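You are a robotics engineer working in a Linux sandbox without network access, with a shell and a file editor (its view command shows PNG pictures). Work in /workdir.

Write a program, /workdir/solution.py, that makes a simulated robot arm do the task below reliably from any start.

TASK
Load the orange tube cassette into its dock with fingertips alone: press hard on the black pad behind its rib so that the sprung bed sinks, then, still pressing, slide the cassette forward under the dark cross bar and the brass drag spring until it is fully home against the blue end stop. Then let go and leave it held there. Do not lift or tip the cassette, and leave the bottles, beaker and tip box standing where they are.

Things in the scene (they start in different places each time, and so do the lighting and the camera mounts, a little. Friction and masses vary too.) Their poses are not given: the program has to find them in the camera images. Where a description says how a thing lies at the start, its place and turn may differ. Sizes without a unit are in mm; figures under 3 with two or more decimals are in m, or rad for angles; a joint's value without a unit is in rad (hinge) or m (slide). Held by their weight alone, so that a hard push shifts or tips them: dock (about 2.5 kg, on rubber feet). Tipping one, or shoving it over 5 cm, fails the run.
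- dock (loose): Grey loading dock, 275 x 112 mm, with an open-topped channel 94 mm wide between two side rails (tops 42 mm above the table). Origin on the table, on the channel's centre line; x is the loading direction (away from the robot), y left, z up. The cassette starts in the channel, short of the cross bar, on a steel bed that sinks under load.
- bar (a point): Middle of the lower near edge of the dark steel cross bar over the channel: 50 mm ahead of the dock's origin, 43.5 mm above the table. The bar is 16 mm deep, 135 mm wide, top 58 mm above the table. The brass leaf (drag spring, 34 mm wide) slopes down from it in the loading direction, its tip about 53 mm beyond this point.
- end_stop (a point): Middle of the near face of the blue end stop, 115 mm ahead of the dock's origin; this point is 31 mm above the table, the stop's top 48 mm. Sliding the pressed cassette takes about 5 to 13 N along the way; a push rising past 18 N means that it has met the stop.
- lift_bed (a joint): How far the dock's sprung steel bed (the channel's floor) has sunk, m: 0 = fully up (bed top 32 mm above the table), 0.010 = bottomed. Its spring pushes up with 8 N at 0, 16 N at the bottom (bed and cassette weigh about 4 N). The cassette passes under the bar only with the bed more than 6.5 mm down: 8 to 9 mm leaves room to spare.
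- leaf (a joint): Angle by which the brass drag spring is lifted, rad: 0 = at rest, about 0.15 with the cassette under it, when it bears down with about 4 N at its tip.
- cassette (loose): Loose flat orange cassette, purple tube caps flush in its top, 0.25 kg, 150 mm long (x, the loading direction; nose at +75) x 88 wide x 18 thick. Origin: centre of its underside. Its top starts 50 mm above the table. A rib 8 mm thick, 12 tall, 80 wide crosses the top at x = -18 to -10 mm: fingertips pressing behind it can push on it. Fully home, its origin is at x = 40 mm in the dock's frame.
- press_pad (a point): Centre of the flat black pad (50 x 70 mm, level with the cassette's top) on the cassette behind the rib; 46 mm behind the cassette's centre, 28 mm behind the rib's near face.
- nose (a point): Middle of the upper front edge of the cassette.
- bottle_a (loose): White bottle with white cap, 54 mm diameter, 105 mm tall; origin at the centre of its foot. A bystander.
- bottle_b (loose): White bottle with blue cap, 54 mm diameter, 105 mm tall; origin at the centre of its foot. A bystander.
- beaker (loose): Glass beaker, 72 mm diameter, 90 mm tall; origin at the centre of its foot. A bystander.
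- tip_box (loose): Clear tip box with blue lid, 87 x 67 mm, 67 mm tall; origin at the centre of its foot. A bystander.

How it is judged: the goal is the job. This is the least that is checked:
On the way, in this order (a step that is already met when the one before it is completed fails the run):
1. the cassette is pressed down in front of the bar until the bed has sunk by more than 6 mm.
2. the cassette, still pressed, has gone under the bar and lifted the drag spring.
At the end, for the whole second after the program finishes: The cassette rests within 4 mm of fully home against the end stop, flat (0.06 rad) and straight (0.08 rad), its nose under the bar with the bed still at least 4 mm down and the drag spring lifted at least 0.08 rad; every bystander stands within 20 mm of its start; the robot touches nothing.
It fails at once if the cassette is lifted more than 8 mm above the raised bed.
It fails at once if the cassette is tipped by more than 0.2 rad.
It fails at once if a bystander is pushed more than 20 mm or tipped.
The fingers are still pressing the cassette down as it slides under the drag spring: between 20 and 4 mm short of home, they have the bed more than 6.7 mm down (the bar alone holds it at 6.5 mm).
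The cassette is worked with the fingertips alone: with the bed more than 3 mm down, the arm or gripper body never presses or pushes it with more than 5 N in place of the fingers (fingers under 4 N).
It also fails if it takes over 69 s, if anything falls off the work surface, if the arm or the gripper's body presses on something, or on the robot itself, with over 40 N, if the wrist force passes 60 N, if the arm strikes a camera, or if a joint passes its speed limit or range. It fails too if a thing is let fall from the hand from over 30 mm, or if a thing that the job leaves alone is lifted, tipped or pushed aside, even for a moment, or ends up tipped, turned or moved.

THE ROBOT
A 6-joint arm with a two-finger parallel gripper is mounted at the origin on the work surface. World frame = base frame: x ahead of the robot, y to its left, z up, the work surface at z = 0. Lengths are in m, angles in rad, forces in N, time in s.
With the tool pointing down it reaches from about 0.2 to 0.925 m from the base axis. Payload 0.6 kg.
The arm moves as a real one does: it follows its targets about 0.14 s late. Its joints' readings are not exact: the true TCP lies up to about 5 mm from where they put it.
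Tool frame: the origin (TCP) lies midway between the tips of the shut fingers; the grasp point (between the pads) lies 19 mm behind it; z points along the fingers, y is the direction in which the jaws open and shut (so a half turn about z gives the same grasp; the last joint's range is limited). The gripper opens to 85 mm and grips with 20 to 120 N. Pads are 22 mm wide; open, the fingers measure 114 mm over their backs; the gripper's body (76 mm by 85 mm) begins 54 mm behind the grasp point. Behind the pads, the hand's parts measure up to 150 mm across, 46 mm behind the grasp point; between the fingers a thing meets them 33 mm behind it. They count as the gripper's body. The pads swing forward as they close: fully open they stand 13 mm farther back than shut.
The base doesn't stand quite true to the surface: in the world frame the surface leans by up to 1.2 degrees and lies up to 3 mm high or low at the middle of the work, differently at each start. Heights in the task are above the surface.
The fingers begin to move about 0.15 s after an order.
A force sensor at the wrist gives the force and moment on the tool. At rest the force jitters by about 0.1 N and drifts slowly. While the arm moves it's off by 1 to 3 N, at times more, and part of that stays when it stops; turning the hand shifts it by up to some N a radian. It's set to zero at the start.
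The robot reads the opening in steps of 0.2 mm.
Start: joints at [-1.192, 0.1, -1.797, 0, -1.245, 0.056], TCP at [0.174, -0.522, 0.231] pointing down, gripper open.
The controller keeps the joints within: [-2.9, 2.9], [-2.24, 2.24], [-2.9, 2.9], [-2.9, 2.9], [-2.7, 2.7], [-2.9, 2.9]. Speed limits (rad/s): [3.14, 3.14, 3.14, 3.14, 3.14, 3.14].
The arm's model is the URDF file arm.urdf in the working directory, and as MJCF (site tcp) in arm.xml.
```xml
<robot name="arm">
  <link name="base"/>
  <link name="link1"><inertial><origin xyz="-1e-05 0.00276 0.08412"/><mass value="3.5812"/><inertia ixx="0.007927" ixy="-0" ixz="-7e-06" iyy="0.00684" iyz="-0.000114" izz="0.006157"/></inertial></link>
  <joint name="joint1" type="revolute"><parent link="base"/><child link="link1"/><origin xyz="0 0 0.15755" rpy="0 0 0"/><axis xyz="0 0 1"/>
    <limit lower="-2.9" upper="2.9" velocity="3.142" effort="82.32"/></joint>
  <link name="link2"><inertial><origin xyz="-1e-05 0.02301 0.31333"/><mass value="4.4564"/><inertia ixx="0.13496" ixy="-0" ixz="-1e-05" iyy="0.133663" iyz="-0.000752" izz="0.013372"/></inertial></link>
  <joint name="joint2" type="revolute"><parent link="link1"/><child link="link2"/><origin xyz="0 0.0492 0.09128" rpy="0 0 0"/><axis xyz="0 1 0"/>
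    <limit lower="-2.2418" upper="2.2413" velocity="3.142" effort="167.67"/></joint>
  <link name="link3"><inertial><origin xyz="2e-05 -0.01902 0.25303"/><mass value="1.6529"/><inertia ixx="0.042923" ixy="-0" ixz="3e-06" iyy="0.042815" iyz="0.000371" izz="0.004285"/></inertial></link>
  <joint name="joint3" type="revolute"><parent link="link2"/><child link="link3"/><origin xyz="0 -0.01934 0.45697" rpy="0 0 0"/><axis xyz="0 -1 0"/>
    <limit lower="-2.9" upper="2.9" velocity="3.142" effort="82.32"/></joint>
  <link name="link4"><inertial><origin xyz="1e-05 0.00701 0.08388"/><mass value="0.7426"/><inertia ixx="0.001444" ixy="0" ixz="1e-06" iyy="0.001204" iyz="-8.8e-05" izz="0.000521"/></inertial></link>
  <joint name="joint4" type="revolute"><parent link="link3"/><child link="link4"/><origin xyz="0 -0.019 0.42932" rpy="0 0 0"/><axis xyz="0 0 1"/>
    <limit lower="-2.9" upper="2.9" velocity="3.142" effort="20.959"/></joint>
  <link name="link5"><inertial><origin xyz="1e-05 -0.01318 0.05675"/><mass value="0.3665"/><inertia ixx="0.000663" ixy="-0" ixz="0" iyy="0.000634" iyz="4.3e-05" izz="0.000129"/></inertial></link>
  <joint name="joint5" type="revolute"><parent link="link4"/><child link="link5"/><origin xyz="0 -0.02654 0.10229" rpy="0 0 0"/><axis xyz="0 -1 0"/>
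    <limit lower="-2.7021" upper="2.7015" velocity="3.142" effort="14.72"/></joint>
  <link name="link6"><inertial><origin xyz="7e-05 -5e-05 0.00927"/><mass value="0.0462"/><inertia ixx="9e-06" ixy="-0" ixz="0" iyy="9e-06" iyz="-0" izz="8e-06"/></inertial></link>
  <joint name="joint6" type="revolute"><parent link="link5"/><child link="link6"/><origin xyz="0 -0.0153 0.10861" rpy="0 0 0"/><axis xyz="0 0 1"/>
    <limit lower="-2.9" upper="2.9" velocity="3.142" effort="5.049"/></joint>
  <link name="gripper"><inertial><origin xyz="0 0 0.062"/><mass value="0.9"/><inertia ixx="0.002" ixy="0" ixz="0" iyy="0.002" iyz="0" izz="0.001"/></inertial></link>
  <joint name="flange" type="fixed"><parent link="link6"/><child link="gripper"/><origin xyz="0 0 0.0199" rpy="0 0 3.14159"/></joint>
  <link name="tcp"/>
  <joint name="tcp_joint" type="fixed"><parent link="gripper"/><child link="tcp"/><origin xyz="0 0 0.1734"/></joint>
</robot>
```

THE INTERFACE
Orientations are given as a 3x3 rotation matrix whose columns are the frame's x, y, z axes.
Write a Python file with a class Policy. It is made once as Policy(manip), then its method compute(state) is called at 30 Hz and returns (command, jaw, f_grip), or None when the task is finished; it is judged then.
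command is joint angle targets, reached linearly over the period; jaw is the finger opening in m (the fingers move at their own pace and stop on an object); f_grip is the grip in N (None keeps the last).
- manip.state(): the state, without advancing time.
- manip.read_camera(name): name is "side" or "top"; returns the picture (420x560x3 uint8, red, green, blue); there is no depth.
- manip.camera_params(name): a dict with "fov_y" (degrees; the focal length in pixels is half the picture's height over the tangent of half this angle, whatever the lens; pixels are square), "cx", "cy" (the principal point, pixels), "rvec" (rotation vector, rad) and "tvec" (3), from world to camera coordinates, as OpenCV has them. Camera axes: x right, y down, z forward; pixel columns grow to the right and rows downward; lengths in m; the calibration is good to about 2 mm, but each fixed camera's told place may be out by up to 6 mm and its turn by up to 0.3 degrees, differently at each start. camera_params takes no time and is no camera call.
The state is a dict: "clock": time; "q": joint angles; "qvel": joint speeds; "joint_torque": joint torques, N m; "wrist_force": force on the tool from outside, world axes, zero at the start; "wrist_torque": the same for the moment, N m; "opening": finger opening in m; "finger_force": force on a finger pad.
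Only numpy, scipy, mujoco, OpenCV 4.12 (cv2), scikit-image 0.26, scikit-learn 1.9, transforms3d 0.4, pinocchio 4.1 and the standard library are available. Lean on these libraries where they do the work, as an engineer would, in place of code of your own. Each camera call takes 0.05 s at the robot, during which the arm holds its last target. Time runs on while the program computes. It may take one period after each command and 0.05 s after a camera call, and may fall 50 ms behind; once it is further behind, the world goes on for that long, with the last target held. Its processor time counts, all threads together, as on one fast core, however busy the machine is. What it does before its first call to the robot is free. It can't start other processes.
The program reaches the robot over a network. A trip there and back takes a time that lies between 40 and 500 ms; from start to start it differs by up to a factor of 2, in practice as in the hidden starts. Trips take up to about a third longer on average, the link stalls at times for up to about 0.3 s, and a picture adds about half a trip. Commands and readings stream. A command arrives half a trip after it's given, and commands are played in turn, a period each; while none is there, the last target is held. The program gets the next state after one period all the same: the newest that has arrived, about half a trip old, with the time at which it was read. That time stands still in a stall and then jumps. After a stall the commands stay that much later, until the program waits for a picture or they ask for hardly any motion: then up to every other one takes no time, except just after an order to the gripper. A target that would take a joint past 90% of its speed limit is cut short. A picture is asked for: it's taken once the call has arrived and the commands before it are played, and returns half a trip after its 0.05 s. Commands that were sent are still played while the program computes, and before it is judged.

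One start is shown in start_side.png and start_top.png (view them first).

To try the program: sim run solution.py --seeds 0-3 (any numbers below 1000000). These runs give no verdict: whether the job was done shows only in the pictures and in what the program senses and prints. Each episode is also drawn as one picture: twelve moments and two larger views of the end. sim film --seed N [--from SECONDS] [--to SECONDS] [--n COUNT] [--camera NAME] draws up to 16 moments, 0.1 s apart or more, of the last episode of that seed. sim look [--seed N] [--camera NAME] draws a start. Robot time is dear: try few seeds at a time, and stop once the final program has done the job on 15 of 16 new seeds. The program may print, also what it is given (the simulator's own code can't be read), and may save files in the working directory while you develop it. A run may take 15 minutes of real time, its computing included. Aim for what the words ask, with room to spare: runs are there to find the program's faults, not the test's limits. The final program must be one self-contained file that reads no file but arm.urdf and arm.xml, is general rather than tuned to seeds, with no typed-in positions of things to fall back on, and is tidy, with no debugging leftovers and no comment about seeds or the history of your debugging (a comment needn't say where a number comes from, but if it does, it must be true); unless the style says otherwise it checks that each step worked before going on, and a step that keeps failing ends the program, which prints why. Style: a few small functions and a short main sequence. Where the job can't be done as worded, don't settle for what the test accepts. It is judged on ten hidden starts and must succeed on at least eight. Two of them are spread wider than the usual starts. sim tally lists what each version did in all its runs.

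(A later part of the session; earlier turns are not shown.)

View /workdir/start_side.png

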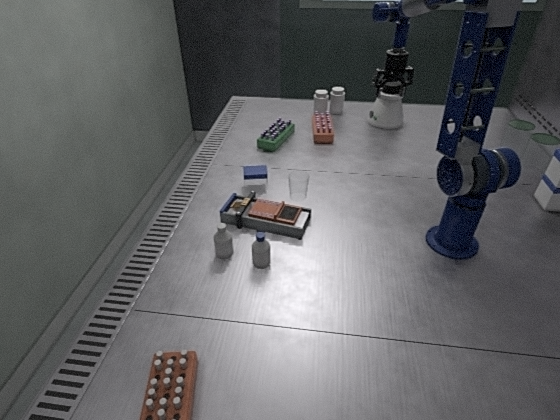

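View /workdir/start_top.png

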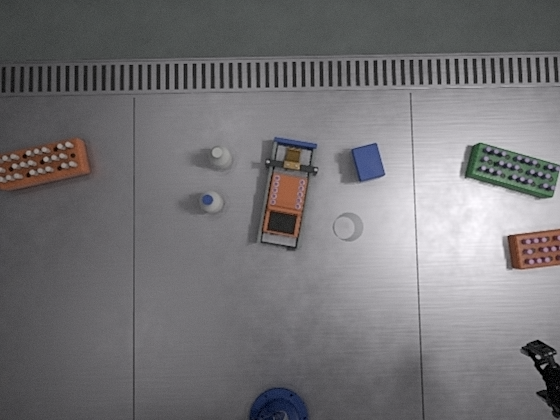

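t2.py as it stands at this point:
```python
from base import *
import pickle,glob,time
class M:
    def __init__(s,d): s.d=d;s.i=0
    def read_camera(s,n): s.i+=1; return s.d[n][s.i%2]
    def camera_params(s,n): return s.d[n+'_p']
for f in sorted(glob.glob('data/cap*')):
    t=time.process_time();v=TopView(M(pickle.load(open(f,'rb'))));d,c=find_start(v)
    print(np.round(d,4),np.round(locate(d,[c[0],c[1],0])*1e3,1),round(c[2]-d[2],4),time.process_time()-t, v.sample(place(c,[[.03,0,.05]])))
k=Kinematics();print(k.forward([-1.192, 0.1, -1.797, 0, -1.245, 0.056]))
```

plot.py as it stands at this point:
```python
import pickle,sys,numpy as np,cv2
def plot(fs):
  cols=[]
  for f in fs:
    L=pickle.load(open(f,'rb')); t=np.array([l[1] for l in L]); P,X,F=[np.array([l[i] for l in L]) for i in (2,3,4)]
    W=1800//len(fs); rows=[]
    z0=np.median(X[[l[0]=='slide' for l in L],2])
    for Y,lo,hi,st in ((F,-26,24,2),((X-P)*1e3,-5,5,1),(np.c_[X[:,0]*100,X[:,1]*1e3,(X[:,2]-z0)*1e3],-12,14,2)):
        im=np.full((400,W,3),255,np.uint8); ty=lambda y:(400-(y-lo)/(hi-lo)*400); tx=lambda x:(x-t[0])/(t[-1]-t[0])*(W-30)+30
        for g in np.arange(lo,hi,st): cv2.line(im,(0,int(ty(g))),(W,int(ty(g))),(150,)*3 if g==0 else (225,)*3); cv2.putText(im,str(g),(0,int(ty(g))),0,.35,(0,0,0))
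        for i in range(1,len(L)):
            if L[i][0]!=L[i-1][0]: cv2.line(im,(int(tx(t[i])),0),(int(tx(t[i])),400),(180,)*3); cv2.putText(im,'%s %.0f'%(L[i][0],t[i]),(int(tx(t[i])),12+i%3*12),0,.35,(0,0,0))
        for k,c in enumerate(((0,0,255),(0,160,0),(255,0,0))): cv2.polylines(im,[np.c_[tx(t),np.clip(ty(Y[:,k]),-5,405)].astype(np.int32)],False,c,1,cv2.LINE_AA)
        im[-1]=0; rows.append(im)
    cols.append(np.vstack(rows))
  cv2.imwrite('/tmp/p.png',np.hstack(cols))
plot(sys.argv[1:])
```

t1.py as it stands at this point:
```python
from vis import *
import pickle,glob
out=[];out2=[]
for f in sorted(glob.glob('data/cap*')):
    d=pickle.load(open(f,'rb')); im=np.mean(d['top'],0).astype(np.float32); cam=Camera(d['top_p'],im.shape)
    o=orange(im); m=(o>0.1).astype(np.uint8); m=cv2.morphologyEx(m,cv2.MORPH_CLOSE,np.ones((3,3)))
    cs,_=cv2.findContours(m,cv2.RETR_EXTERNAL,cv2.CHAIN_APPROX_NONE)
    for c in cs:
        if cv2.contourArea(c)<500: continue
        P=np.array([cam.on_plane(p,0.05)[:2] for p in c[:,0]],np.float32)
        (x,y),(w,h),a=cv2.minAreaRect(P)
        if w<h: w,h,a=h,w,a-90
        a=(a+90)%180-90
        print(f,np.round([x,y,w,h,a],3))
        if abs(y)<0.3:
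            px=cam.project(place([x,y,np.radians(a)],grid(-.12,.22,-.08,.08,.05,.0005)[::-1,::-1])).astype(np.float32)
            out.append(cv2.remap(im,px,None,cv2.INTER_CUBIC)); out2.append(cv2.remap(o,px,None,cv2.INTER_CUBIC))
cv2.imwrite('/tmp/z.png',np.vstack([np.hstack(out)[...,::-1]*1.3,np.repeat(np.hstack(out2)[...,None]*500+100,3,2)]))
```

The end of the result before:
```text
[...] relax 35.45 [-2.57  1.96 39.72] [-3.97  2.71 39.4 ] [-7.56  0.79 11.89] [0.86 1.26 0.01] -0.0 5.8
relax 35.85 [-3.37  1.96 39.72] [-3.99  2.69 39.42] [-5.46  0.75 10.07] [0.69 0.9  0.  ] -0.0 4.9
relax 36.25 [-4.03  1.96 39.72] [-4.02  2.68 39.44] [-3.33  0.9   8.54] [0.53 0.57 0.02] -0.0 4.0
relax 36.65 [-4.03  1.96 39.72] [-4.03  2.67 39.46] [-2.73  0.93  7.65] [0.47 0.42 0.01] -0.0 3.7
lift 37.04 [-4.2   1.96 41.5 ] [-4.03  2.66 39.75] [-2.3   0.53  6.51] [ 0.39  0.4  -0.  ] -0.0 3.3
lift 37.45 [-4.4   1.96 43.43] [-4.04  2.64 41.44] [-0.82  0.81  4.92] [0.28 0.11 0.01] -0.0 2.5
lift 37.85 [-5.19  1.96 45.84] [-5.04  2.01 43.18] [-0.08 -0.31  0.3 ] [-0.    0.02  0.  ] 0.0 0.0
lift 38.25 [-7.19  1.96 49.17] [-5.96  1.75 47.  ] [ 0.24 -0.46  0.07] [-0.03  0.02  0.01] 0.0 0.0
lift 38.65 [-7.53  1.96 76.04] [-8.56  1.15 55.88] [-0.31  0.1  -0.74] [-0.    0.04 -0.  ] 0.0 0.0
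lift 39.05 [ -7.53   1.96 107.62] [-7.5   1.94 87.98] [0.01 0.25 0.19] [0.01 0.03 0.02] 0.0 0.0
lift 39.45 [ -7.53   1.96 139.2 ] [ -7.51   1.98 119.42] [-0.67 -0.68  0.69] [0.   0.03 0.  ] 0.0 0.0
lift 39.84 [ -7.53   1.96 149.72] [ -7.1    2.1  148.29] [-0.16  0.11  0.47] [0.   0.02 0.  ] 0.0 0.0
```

```bash
cd /workdir; python -c "
import cv2,pickle,numpy as np
out=[]
for s,f,(x,y) in((1,'cap_2_24697',(185,225)),(0,'cap_0_2877',(340,200))):
  a=np.mean(pickle.load(open('data/%s.pkl'%f,'rb'))['top'],0).astype(np.uint8)[...,::-1]
  b=cv2.resize(cv2.imread('pics/film_8_%d.png'%s)[675:,:600],(560,420),interpolation=cv2.INTER_AREA)
  c=lambda i:cv2.resize(i[y-70:y+70,x-70:x+70],None,fx=4,fy=4,interpolation=cv2.INTER_CUBIC)
  out.append(np.hstack([c(a),c(b),cv2.addWeighted(c(a),1,c(b),-1,128)]))
cv2.imwrite('/tmp/z.png',np.vstack(out))
"; python -c "
import pickle,numpy as np,glob
for f in sorted(glob.glob('/workdir/data/ex_*')):
  L=pickle.load(open(f,'rb'))
  for ph in('front','press'):
    print(ph,[(round(l[3][2]*1e3,2),round(l[4][2],1)) for l in L if l[0]==ph and 0.7<l[4][2]<5][:12])
" | sed 's/np.float64//g'
```

View /tmp/z.png

```text
front [((49.0), (1.6)), ((48.95), (3.7)), ((48.93), (4.0)), ((48.86), (4.0)), ((48.76), (4.1)), ((48.62), (4.1)), ((48.46), (4.1)), ((48.29), (4.4)), ((48.13), (4.6)), ((48.0), (4.6)), ((47.93), (4.7)), ((47.84), (4.8))]
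press [((50.39), (1.2)), ((50.36), (2.3)), ((50.33), (3.2)), ((50.29), (3.8)), ((50.23), (3.8)), ((50.15), (4.1)), ((50.02), (3.9)), ((49.93), (4.2)), ((49.79), (4.2)), ((49.62), (4.4)), ((49.46), (4.6)), ((49.29), (4.5))]
front [((49.4), (3.3)), ((49.36), (3.6)), ((49.31), (3.8)), ((49.21), (3.9)), ((49.05), (4.3)), ((48.86), (4.2)), ((48.67), (4.3)), ((48.38), (4.3)), ((48.24), (4.3)), ((48.05), (4.9)), ((47.96), (4.6)), ((47.89), (4.7))]
press [((49.92), (1.9)), ((49.89), (3.0)), ((49.88), (3.5)), ((49.83), (3.6)), ((49.75), (3.7)), ((49.7), (3.7)), ((49.7), (3.7)), ((49.32), (3.8)), ((49.14), (4.2)), ((48.98), (4.1)), ((48.83), (4.2)), ((48.7), (4.4))]
```

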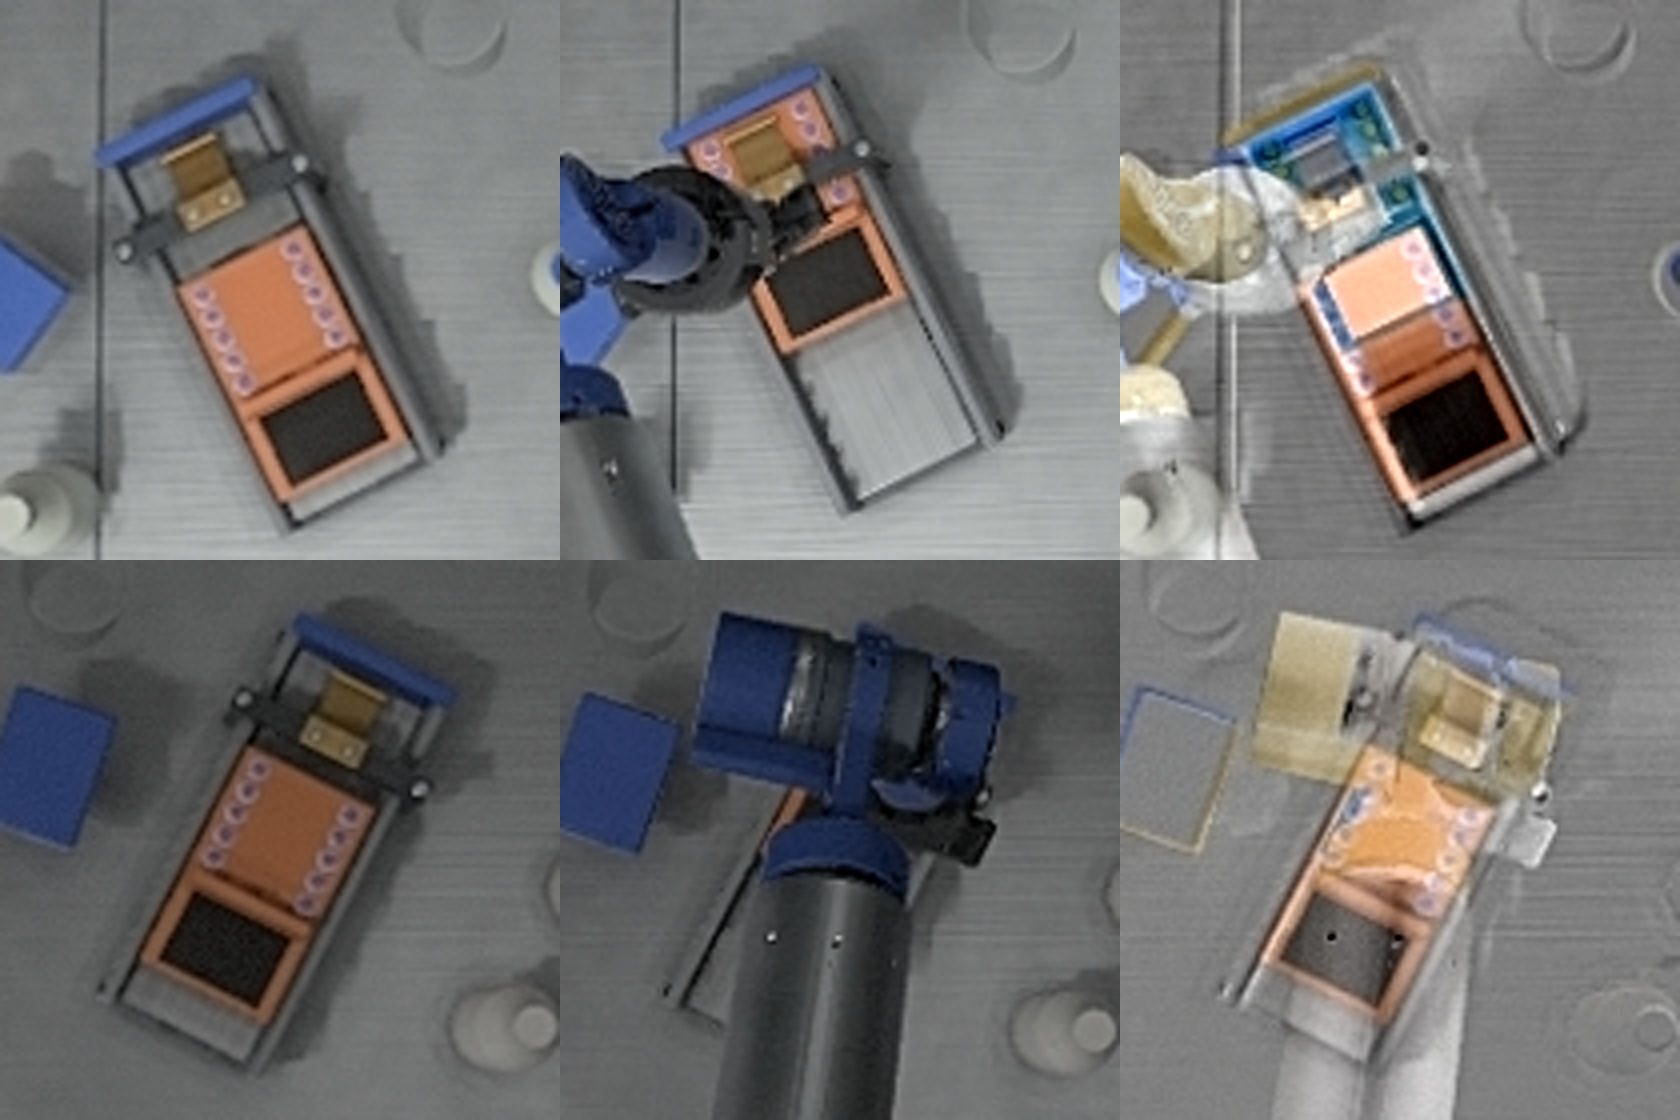

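```bash
cd /workdir; cat > solution.py <<'E'
"""Load the tube cassette into its dock with the shut fingertips.

The top camera finds the dock and the cassette. Light touches then measure the height and
slope of the cassette's top and the place of the cross bar as the arm itself reads them.
The fingers press the bed down, slide the cassette to the stop and let go, and the camera
checks the result. Motions are generators that yield once per control period.
"""
import cv2
import mujoco
import numpy as np
from scipy.ndimage import map_coordinates
from scipy.optimize import minimize
from scipy.spatial.transform import Rotation

DT = 1 / 30
GRIP = 120.0
ATTEMPTS = 2

# Geometry (m); x is the loading direction.
TOP_Z = 0.050           # cassette's top on the raised bed
HELD_Z = 0.0435         # cassette's top under the bar
TRAVEL_Z = 0.20         # fingertips well above the bystanders
BAR_X = 0.050           # dock frame: the bar's near face
HOME_X = 0.040          # dock frame: the cassette's origin when home
RIB_X = -0.018          # cassette frame: the rib's near face
FRONT_X = 0.045         # cassette frame: a flat spot ahead of the rib
FINGER_HALF = 0.011
RIB_GAP = 0.003         # between the fingers and the rib when they land on the pad
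PRESS_X = RIB_X - RIB_GAP - FINGER_HALF
RIB_CLEARANCE = 0.022   # above the cassette's top
DEPTH = 0.0086          # how far the fingertips sink the cassette
HOME_TOLERANCE = 0.003

# Forces (N).
TOUCH = 2.2
BED_PRELOAD = 4.0       # the bed starts to sink
BED_RATE = 800.0        # N/m
STOP_RISE = 4.0         # above the sliding force; on a slick table the dock slides before 18 N
PUSH_LIMIT = 16.0
PRESS_LIMIT = 25.0

# Colour models: patches (x0, x1, half width, warmth), later ones painted over earlier ones.
CASSETTE = [(-0.075, 0.075, 0.044, 1.0),    # orange body
            (-0.071, -0.021, 0.035, 0.0)]   # black pad
DOCK = [(0.050, 0.066, 0.067, 0.0),         # cross bar
        (0.050, 0.103, 0.018, 0.6),         # brass leaf
        (0.115, 0.127, 0.056, -0.9)]        # blue end stop


class Failure(Exception):
    """A step did not work."""


# ---------------------------------------------------------------- frames

def place(pose, points):
    """World coordinates of points given in the level frame pose = (x, y, yaw)."""
    return np.asarray(points) @ Rotation.from_euler("z", pose[2]).as_matrix().T + [pose[0], pose[1], 0]


def locate(pose, points):
    """Coordinates of world points in the level frame pose = (x, y, yaw)."""
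    return (np.asarray(points) - [pose[0], pose[1], 0]) @ Rotation.from_euler("z", pose[2]).as_matrix()


def relative(frame, pose):
    """A pose (x, y, yaw) as seen from another."""
    return np.append(locate(frame, [pose[0], pose[1], 0])[:2], pose[2] - frame[2])


# ---------------------------------------------------------------- vision

def grid(x0, x1, half_width, z, step):
    x, y = np.meshgrid(np.arange(x0, x1 + step / 2, step),
                       np.arange(-half_width, half_width + step / 2, step), indexing="ij")
    return np.stack([x, y, np.full_like(x, z)], -1)


def paint(model, points, blur=0.002):
    """The warmth that a colour model predicts at points in its own frame."""
    x, y = points[..., 0], np.abs(points[..., 1])
    warmth = np.zeros_like(x)
    for x0, x1, half_width, value in model:
        inside = np.minimum(np.minimum(x - x0, x1 - x), half_width - y)
        warmth += (value - warmth) * (1 + np.tanh(inside / blur)) / 2
    return warmth


class TopView:
    """The top camera's picture as warmth (red minus blue), addressed by world points."""

    def __init__(self, manip):
        picture = np.mean([manip.read_camera("top") for _ in range(2)], axis=0)
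        params = manip.camera_params("top")
        self.warmth = picture[..., 0] - picture[..., 2]
        self.rotation = Rotation.from_rotvec(params["rvec"]).as_matrix()
        self.shift = np.asarray(params["tvec"])
        self.focal = picture.shape[0] / 2 / np.tan(np.radians(params["fov_y"]) / 2)
        self.centre = np.array([params["cx"], params["cy"]])

    def sample(self, points):
        seen = points @ self.rotation.T + self.shift
        pixel = self.focal * seen[..., :2] / seen[..., 2:] + self.centre
        return map_coordinates(self.warmth, [pixel[..., 1], pixel[..., 0]], order=1)

    def search(self, model, z, step=0.005):
        """The best coarse pose of a model within the arm's reach, for each of a fan of headings."""
        table = grid(0.1, 1.0, 0.65, z, step)
        plan = self.sample(table).astype(np.float32)
        window = grid(-0.09, 0.09, 0.09, z, step)
        middle = len(window) // 2
        poses = []
        for yaw in np.radians(np.arange(-90, 91, 6)):
            template = paint(model, locate((0, 0, yaw), window), step).astype(np.float32)
            scores = cv2.matchTemplate(plan, template, cv2.TM_CCOEFF_NORMED)
            col, row = cv2.minMaxLoc(scores)[3]
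            poses.append(np.append(table[row + middle, col + middle, :2], yaw))
        return poses

    def fit(self, name, model_at, window, guesses):
        """The pose at which the picture correlates best with model_at(pose) over a window."""
        window = window.reshape(-1, 3)

        def misfit(pose):
            seen = self.sample(place(pose, window))
            return -np.corrcoef(seen, paint(model_at(pose), window))[0, 1] if seen.std() > 0 else 0.0

        start = min(guesses, key=misfit)
        simplex = np.vstack([start, start + np.diag([0.003, 0.003, 0.03])])
        result = minimize(misfit, start, method="Nelder-Mead",
                          options={"initial_simplex": simplex, "xatol": 1e-4, "fatol": 1e-4})
        if -result.fun < 0.7:
            raise Failure(f"cannot make out the {name} (match {-result.fun:.2f})")
        return result.x


def look(manip, top_z):
    """The dock's pose in the world and the cassette's pose in the dock."""
    view = TopView(manip)
    rear = grid(-0.085, 0.005, 0.054, top_z, 0.002)     # never hidden by the bar
    cassette = view.fit("cassette", lambda pose: CASSETTE, rear, view.search(CASSETTE, top_z))

    def dock_model(pose):
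        x = relative(pose, cassette)[0]
        return [(x + x0, x + x1, *rest) for x0, x1, *rest in CASSETTE] + DOCK

    guesses = [np.append(place(cassette, [x, 0, 0])[:2], cassette[2]) for x in np.arange(-0.045, 0.1, 0.003)]
    dock = view.fit("dock", dock_model, grid(0.056, 0.138, 0.066, TOP_Z, 0.002), guesses)
    return dock, relative(dock, cassette)


# ---------------------------------------------------------------- arm

class Arm:
    """Moves the downward-pointing fingertips; positions and forces are in the dock's frame."""

    def __init__(self, state):
        self.model = mujoco.MjModel.from_xml_path("arm.xml")
        self.data = mujoco.MjData(self.model)
        self.site = self.model.site("tcp").id
        self.state = state
        self.stale = 0
        self.command = np.array(state["q"])
        self.parked = self.command.copy()
        self.frame = np.zeros(3)
        self.target = np.zeros(3)
        self.bias = np.zeros(3)

    def update(self, state):
        self.stale = self.stale + 1 if state["clock"] == self.state["clock"] else 0
        self.state = state

    @property
    def tip(self):
        return locate(self.frame, self.forward(self.state["q"])[0])

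    @property
    def force(self):
        return locate((0, 0, self.frame[2]), self.state["wrist_force"]) - self.bias

    def forward(self, q):
        self.data.qpos[:] = q
        mujoco.mj_kinematics(self.model, self.data)
        return self.data.site_xpos[self.site].copy(), self.data.site_xmat[self.site].reshape(3, 3).copy()

    def inverse(self, point):
        """Joint angles that put the fingertips at a point, with the jaws across the channel."""
        position = place(self.frame, point)
        rotation = Rotation.from_euler("xz", [np.pi, self.frame[2]]).as_matrix()
        q, jacobian = self.command.copy(), np.zeros((6, 6))
        for _ in range(100):
            p, r = self.forward(q)
            error = np.append(position - p, Rotation.from_matrix(rotation @ r.T).as_rotvec())
            if np.linalg.norm(error) < 1e-6:
                return q
            mujoco.mj_comPos(self.model, self.data)
            mujoco.mj_jacSite(self.model, self.data, jacobian[:3], jacobian[3:], self.site)
            step = np.linalg.solve(jacobian.T @ jacobian + 1e-5 * np.eye(6), jacobian.T @ error)
            q += step / max(1, np.abs(step).max() / 0.2)
        raise Failure(f"cannot reach {np.round(position, 3)}")

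    def step(self, point):
        """Aim at a point for one period, and keep holding it while the link is stalled."""
        self.target = np.array(point, float)
        self.command = self.inverse(self.target)
        yield
        while self.stale > 1:
            yield

    def wait(self, seconds):
        end = self.state["clock"] + seconds
        while self.state["clock"] < end:
            yield

    def swing(self, q, seconds=2.5):
        start = self.command
        for u in np.linspace(0, 1, round(seconds / DT)):
            self.command = start + (q - start) * u * u * (3 - 2 * u)
            yield

    def move(self, point, speed, until=lambda: False):
        """Move in a straight line; returns True if until() cut the move short."""
        count = int(np.linalg.norm(point - self.target) / (speed * DT)) + 2
        for waypoint in np.linspace(self.target, point, count)[1:]:
            yield from self.step(waypoint)
            if until():
                return True
        return False

    def shift(self, offset, speed, until=lambda: False):
        return (yield from self.move(self.target + offset, speed, until))

    def zero_force(self):
        yield from self.wait(0.6)
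        readings = []
        for _ in range(6):
            readings.append(self.force)
            yield
        self.bias = self.bias + np.mean(readings, axis=0)

    def hover(self, x, y, z):
        """Come from the parked pose to rest at a point, from straight above."""
        self.target = np.array([x, y, TRAVEL_Z])
        yield from self.swing(self.inverse(self.target))
        yield from self.move([x, y, z], 0.1)
        yield from self.zero_force()

    def park(self):
        """Rise and go back out of the camera's view."""
        yield from self.move([*self.target[:2], TRAVEL_Z], 0.12)
        yield from self.swing(self.parked, 2.0)
        yield from self.wait(0.3)


# ---------------------------------------------------------------- steps

def touch(arm, name, offset, speed):
    """Creep along an offset to a lasting contact; returns the tip and the force at its onset."""
    goal, direction = arm.target + offset, offset / np.linalg.norm(offset)
    while (yield from arm.move(goal, speed, lambda: -arm.force @ direction > TOUCH)):
        onset = arm.tip, -arm.force @ direction
        yield from arm.wait(0.3)
        if -arm.force @ direction > 0.7 * TOUCH:
            return onset
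    raise Failure(f"did not feel the {name}")


def touch_top(arm, name, reach):
    """The point of the cassette's top below the fingertips, with the bed fully up."""
    tip, force = yield from touch(arm, name, [0, 0, -reach], 0.007)
    return tip + [0, 0, max(0, force - BED_PRELOAD) / BED_RATE]


def survey(arm, cassette):
    """Feel the cassette's top, the bar and the pad, and stay on the pad.

    Returns how far ahead of the camera's estimate the arm finds things, and the height of
    the cassette's top as a function of x.
    """
    x, y, _ = cassette
    yield from arm.hover(x + FRONT_X, y, TOP_Z + 0.022)
    front = yield from touch_top(arm, "cassette", 0.045)

    at_bar = BAR_X - FINGER_HALF
    yield from arm.move(front + [0, 0, 0.003], 0.02)
    yield from arm.move([max(at_bar - 0.014, front[0]), y, front[2] + 0.003], 0.03)
    yield from arm.zero_force()
    bar, _ = yield from touch(arm, "cross bar", [0.030, 0, 0], 0.004)
    offset = bar[0] - at_bar

    yield from arm.shift([-0.008, 0, 0], 0.04)
    yield from arm.move([arm.target[0], y, front[2] + RIB_CLEARANCE], 0.06)
    yield from arm.move([x + offset + PRESS_X, y, front[2] + RIB_CLEARANCE], 0.08)
    yield from arm.wait(0.4)
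    yield from arm.move([x + offset + PRESS_X, y, front[2] + 0.006], 0.03)
    yield from arm.zero_force()
    pad = yield from touch_top(arm, "pad", 0.012)
    if abs(pad[2] - front[2]) > 0.004:
        raise Failure("the pad is not level with the rest of the cassette")
    return offset, np.poly1d(np.polyfit([pad[0], front[0]], [pad[2], front[2]], 1))


def depth_correction(arm, top):
    """This period's change of target height that steers the measured depth to DEPTH."""
    x, _, z = arm.tip
    return 1.2 * DT * (top(x) - DEPTH - z)


def press(arm, top):
    """Sink the bed, and check by the force that it is the bed's spring that is felt."""
    x, y, _ = arm.target
    yield from arm.move([x, y, top(x) - DEPTH - 0.001], 0.006, lambda: arm.force[2] > PRESS_LIMIT)
    yield from arm.wait(0.4)
    for _ in range(25):
        if arm.force[2] > PRESS_LIMIT:
            break
        yield from arm.step(arm.target + [0, 0, depth_correction(arm, top)])
    if abs(arm.force[2] - (BED_PRELOAD + BED_RATE * DEPTH)) > 4:
        raise Failure(f"the bed did not sink as it should ({arm.force[2]:.1f} N)")


def slide(arm, top, home):
    """Push on at a steady depth, slowing down until the stop is felt near fingertip x = home."""
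    sliding = []
    while True:
        left, push = home - arm.tip[0], -arm.force[0]
        if left > 0.004 or len(sliding) < 10:
            sliding.append(push)
        elif push > np.median(sliding[-20:]) + STOP_RISE:
            return
        if push > PUSH_LIMIT or arm.force[2] > PRESS_LIMIT:
            raise Failure(f"the cassette jammed {left * 1000:.0f} mm short of home")
        if left < -RIB_GAP - 0.005 or arm.target[0] > home + 0.02:
            raise Failure("did not feel the end stop")
        advance = np.clip(0.8 * (left - 0.003), 0.0025, 0.014) * DT
        yield from arm.step(arm.target + [advance, 0, top.deriv()(0) * advance + depth_correction(arm, top)])


def release(arm):
    """Take the push off without dragging the cassette back, then rise clear of the rib."""
    yield from arm.wait(0.3)
    yield from arm.move([arm.tip[0], *arm.target[1:]], 0.01)
    yield from arm.shift([0, 0, 0.006], 0.008)
    yield from arm.shift([-0.003, 0, RIB_CLEARANCE], 0.03)


def load_cassette(manip, arm):
    arm.frame, cassette = look(manip, TOP_Z)
    offset, top = yield from survey(arm, cassette)
    for attempt in range(ATTEMPTS):
        if attempt:
            x = cassette[0] + offset + PRESS_X
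            yield from arm.hover(x, cassette[1], top(x) + 0.006)
        try:
            yield from press(arm, top)
            yield from slide(arm, top, HOME_X + offset + PRESS_X)
        except Failure as failure:
            print(f"attempt {attempt + 1}: {failure}")
        yield from release(arm)
        yield from arm.park()
        arm.frame, cassette = look(manip, HELD_Z)
        short = HOME_X - cassette[0]
        if abs(short) < HOME_TOLERANCE and abs(cassette[2]) < 0.06:
            print(f"loaded: the camera puts the cassette {abs(short) * 1000:.1f} mm from home")
            return
    raise Failure(f"the cassette is still {short * 1000:.0f} mm short and {cassette[2]:.2f} rad askew")


class Policy:
    def __init__(self, manip):
        self.arm = Arm(manip.state())
        self.sequence = load_cassette(manip, self.arm)

    def compute(self, state):
        self.arm.update(state)
        try:
            next(self.sequence)
        except StopIteration:
            return None
        except Failure as failure:
            print(f"giving up: {failure}")
            return None
        return self.arm.command, 0.0, GRIP
E
cat > logtail.py <<'E'


import pickle as _pk
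_S={'ph':'','looks':[],'views':[],'log':[]}
def _wrap(n):
    f=globals()[n]
    def g(*a):
        _S['ph']=n
        if n=='slide': _S['top']=a[1];_S['home']=a[2]
        r=yield from f(*a)
        if n=='survey': print('offset %.1f slope %.4f z %.1f'%(r[0]*1e3,r[1].deriv()(0),r[1](0)*1e3))
        _S['ph']='-'
        return r
    globals()[n]=g
for _n in('survey','press','slide','release'): _wrap(_n)
_look=look
def look(m,z):
    r=_look(m,z); _S['looks'].append(r); print('look',r[0].round(4),(r[1]*[1e3,1e3,1]).round(3)); return r
_ti=TopView.__init__
def _i(s,m): _ti(s,m); _S['views'].append(dict(s.__dict__))
TopView.__init__=_i
_P=Policy
class Policy(_P):
    def compute(s,st):
        r=_P.compute(s,st); a=s.arm; L=_S['log']
        L.append((_S['ph'],st['clock'],a.target.copy(),a.tip,a.force))
        if r is None:
            name='%d_%d'%(_S['looks'][0][0][0]*1e4,abs(_S['looks'][0][0][1])*1e4) if _S['looks'] else 'x'
            _pk.dump(L,open('/workdir/data/run_%s.pkl'%name,'wb'));_pk.dump(_S['views'],open('/workdir/data/view_%s.pkl'%name,'wb'))
            if 'top' in _S:
                X=np.array([l[3] for l in L if l[0]=='slide']);F=np.array([l[4] for l in L if l[0]=='slide']);d=(_S['top'](X[:,0])-X[:,2])*1e3
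                print(name,'depth %.1f..%.1f'%(d.min(),d.max()),'stop at %+.1f'%((X[-1,0]-_S['home'])*1e3),'push med %.1f max %.1f, all max %.1f'%(-np.median(F[:,0]),-F[:,0].min(),max(-l[4][0] for l in L)),'Fz %.1f..%.1f Fy %.1f'%(F[:,2].min(),F[:,2].max(),abs(F[:,1]).max()),'bar %.1f'%max(-l[4][0] for l in L if l[0]=='survey'))
                print('dock moved',(relative(_S['looks'][0][0],_S['looks'][-1][0])*[1e3,1e3,1]).round(3))
        return r
E
cat > t2.py <<'E'
from solution import *
import pickle,glob,time
class M:
    def __init__(s,d): s.d=d;s.i=0
    def read_camera(s,n): s.i+=1; return s.d[n][s.i%2]
    def camera_params(s,n): return s.d[n+'_p']
for f in sorted(glob.glob('data/cap*')):
    t=time.process_time();d,c=look(M(pickle.load(open(f,'rb'))),TOP_Z)
    print(np.round(d,4),np.round(c*1e3,1),time.process_time()-t)
E
python t2.py && cat solution.py logtail.py > logged.py && sim run logged.py --seeds 1-2 && python plot.py data/run_*
```

View /tmp/p.png

```text
[ 0.5828 -0.1598 -0.481 ] [-38.2   2.4  12.7] 0.5225969039999998
[ 0.5319 -0.0922  0.0829] [-57.7   0.1   0.6] 0.4465246289999998
[0.509  0.2646 0.4418] [-50.1  -0.1   5.1] 0.467339237
[ 0.6017  0.0235 -0.4124] [-44.7   0.5   1.6] 0.5170692089999998
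[ 0.549   0.0567 -0.2227] [-57.4  -0.3  -2.5] 0.47506165099999986
[ 0.593  -0.0619 -0.4207] [-43.   -0.3 -15.9] 0.4875782329999998
seed 1: ran (40.74 s, 0.26 s of it while the program computed)
  peaks (forces smoothed over 0.04 s; joint_speed as a share of its limit): {'wrist_N': 12.48, 'joint_speed': 0.42}
  printed:
    look [0.509  0.2646 0.4417] [-5.0103e+01 -1.1200e-01  5.0000e-03]
    offset -1.2 slope -0.0126 z 49.1
    look [0.5118 0.2641 0.4443] [ 3.7966e+01  1.6240e+00 -1.6000e-02]
    loaded: the camera puts the cassette 2.0 mm from home
    5089_2646 depth 8.5..9.4 stop at +1.2 push med 3.0 max 7.4, all max 8.4 Fz 7.0..11.5 Fy 0.9 bar 6.3
    dock moved [ 2.397 -1.647  0.003]
seed 2: ran (54.43 s, 0.34 s of it while the program computed)
  peaks (forces smoothed over 0.04 s; joint_speed as a share of its limit): {'wrist_N': 13.66, 'joint_speed': 0.31}
  printed:
    look [ 0.6017  0.0235 -0.4123] [-4.4685e+01  4.9700e-01  2.0000e-03]
    offset -7.8 slope -0.0100 z 48.5
    look [ 0.6039  0.0225 -0.419 ] [ 3.6728e+01  1.0390e+00 -1.1000e-02]
    look [ 0.604   0.0225 -0.4194] [ 3.6712e+01  1.0000e+00 -1.0000e-02]
    giving up: the cassette is still 3 mm short and -0.01 rad askew
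    6016_234 depth 8.4..9.4 stop at -3.1 push med 4.2 max 8.4, all max 9.8 Fz 7.7..11.4 Fy 1.9 bar 6.4
    dock moved [ 2.502  0.061 -0.007]
seed 1 drawn, picture: /workdir/pics/film_10_1.png
seed 2 drawn, picture: /workdir/pics/film_10_2.png
2 run
```

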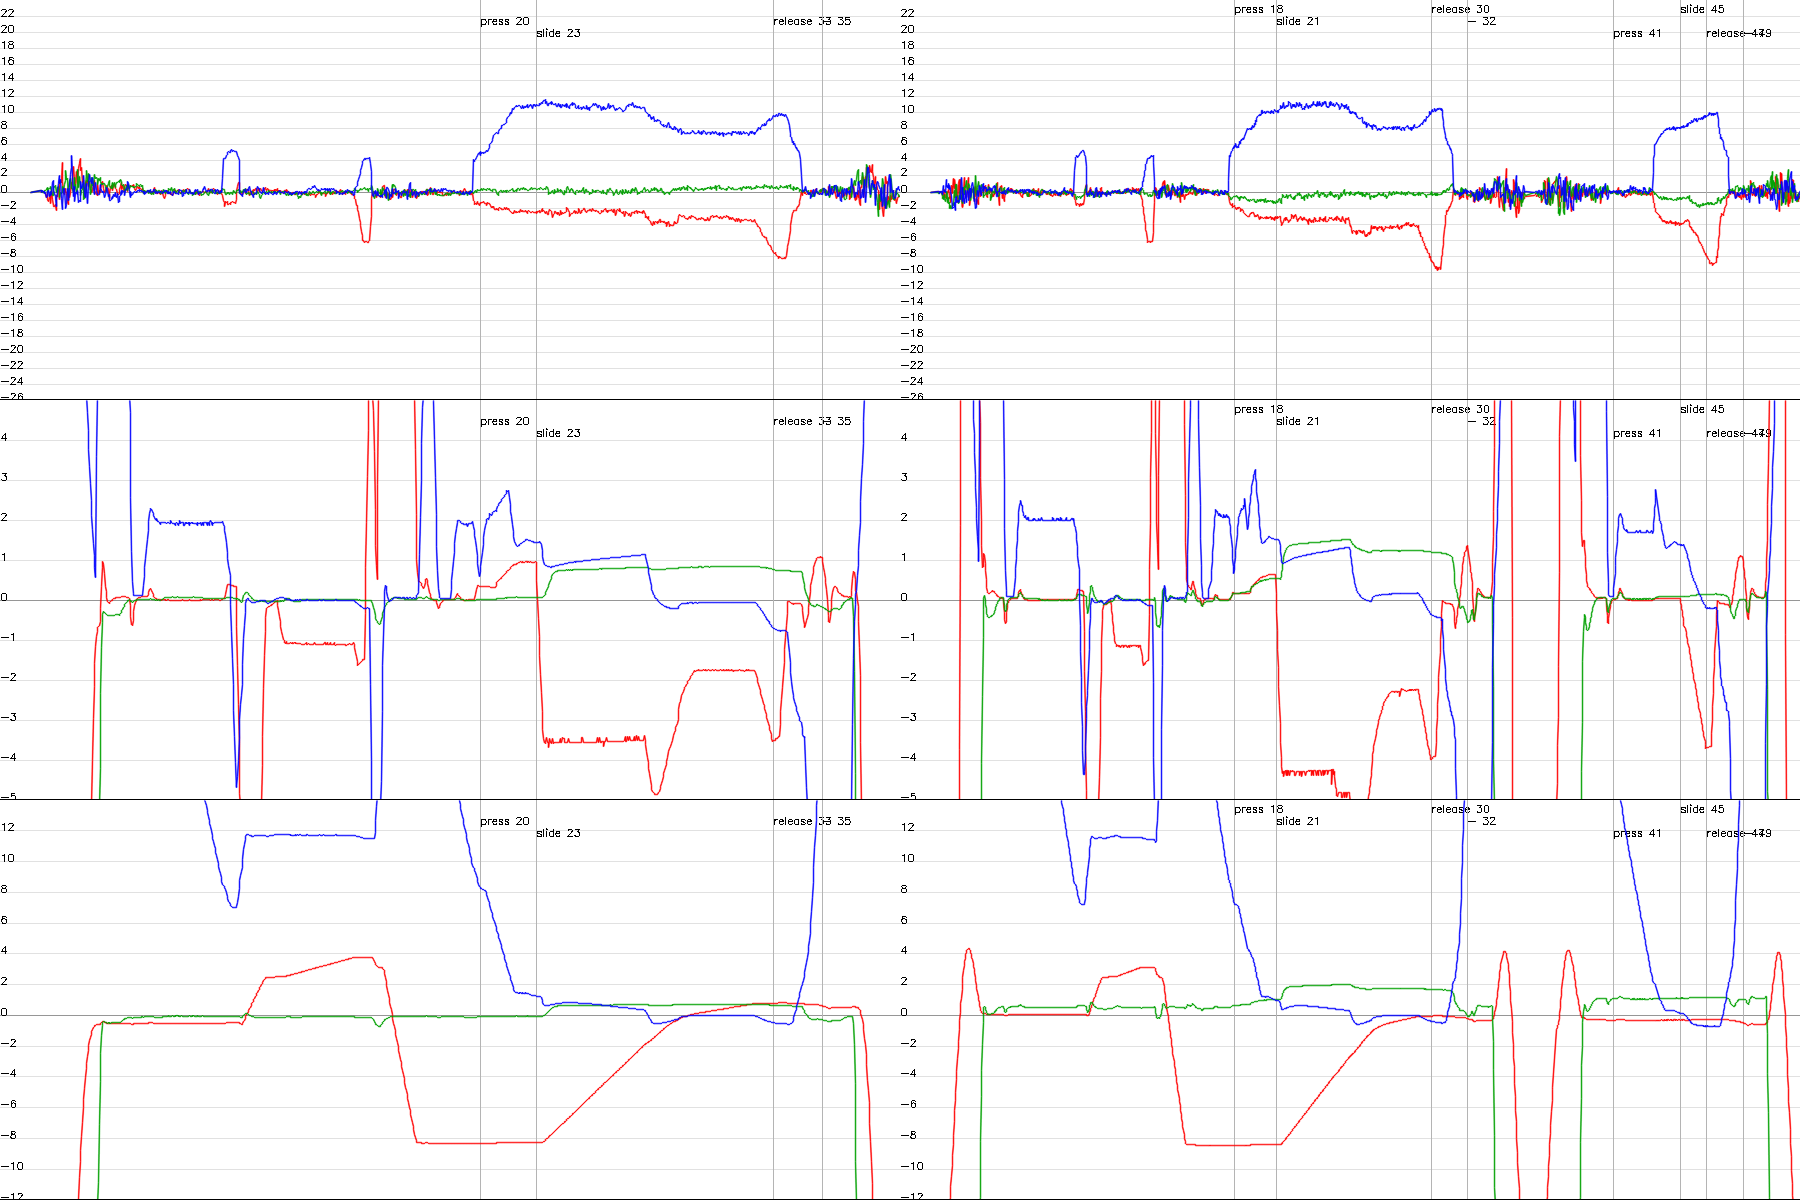

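```bash
cd /workdir; cat > t3.py <<'E'
import solution as S
from solution import *
import pickle,glob
rows=[]
im=np.full((500,1700,3),255,np.uint8)
for k,f in enumerate(sorted(glob.glob('data/view*'))):
    V=pickle.load(open(f,'rb')); d0=None
    for j,(v,z) in enumerate(zip(V[:2],(TOP_Z,HELD_Z))):
        S.TopView.__init__=lambda s,m:s.__dict__.update(v)
        d,c=look(None,z); d0=d if d0 is None else d0
        g=place(d0,grid(-.05,.15,.07,.047,.0005)); w=TopView(None).sample(g)
        rows.append(np.clip(w[::-1,::-1]+110,0,255))
        for (a,b),col in (((0.02,0.026),(0,0,255)),((0,0.012),(255,0,0))):
            p=w[:,(np.abs(np.arange(281)*.0005-.07)>=a)&(np.abs(np.arange(281)*.0005-.07)<=b)].mean(1)
            cv2.polylines(im,[np.c_[np.arange(len(p))*2+k*850,300-p*2].astype(np.int32)],False,col,1+j,cv2.LINE_AA)
    for x in(-35,-31,19,50,66,103,115,127): cv2.line(im,((x+50)*4+k*850,0),((x+50)*4+k*850,500),(150,)*3)
cv2.line(im,(0,300),(1700,300),(0,0,0))
a=cv2.cvtColor(np.hstack(rows).astype(np.uint8),cv2.COLOR_GRAY2BGR);a=cv2.resize(a,(1700,600))
cv2.imwrite('/tmp/z.png',np.vstack([a,im]))
E
python t3.py
```

View /tmp/z.png

View /workdir/pics/film_10_2.png

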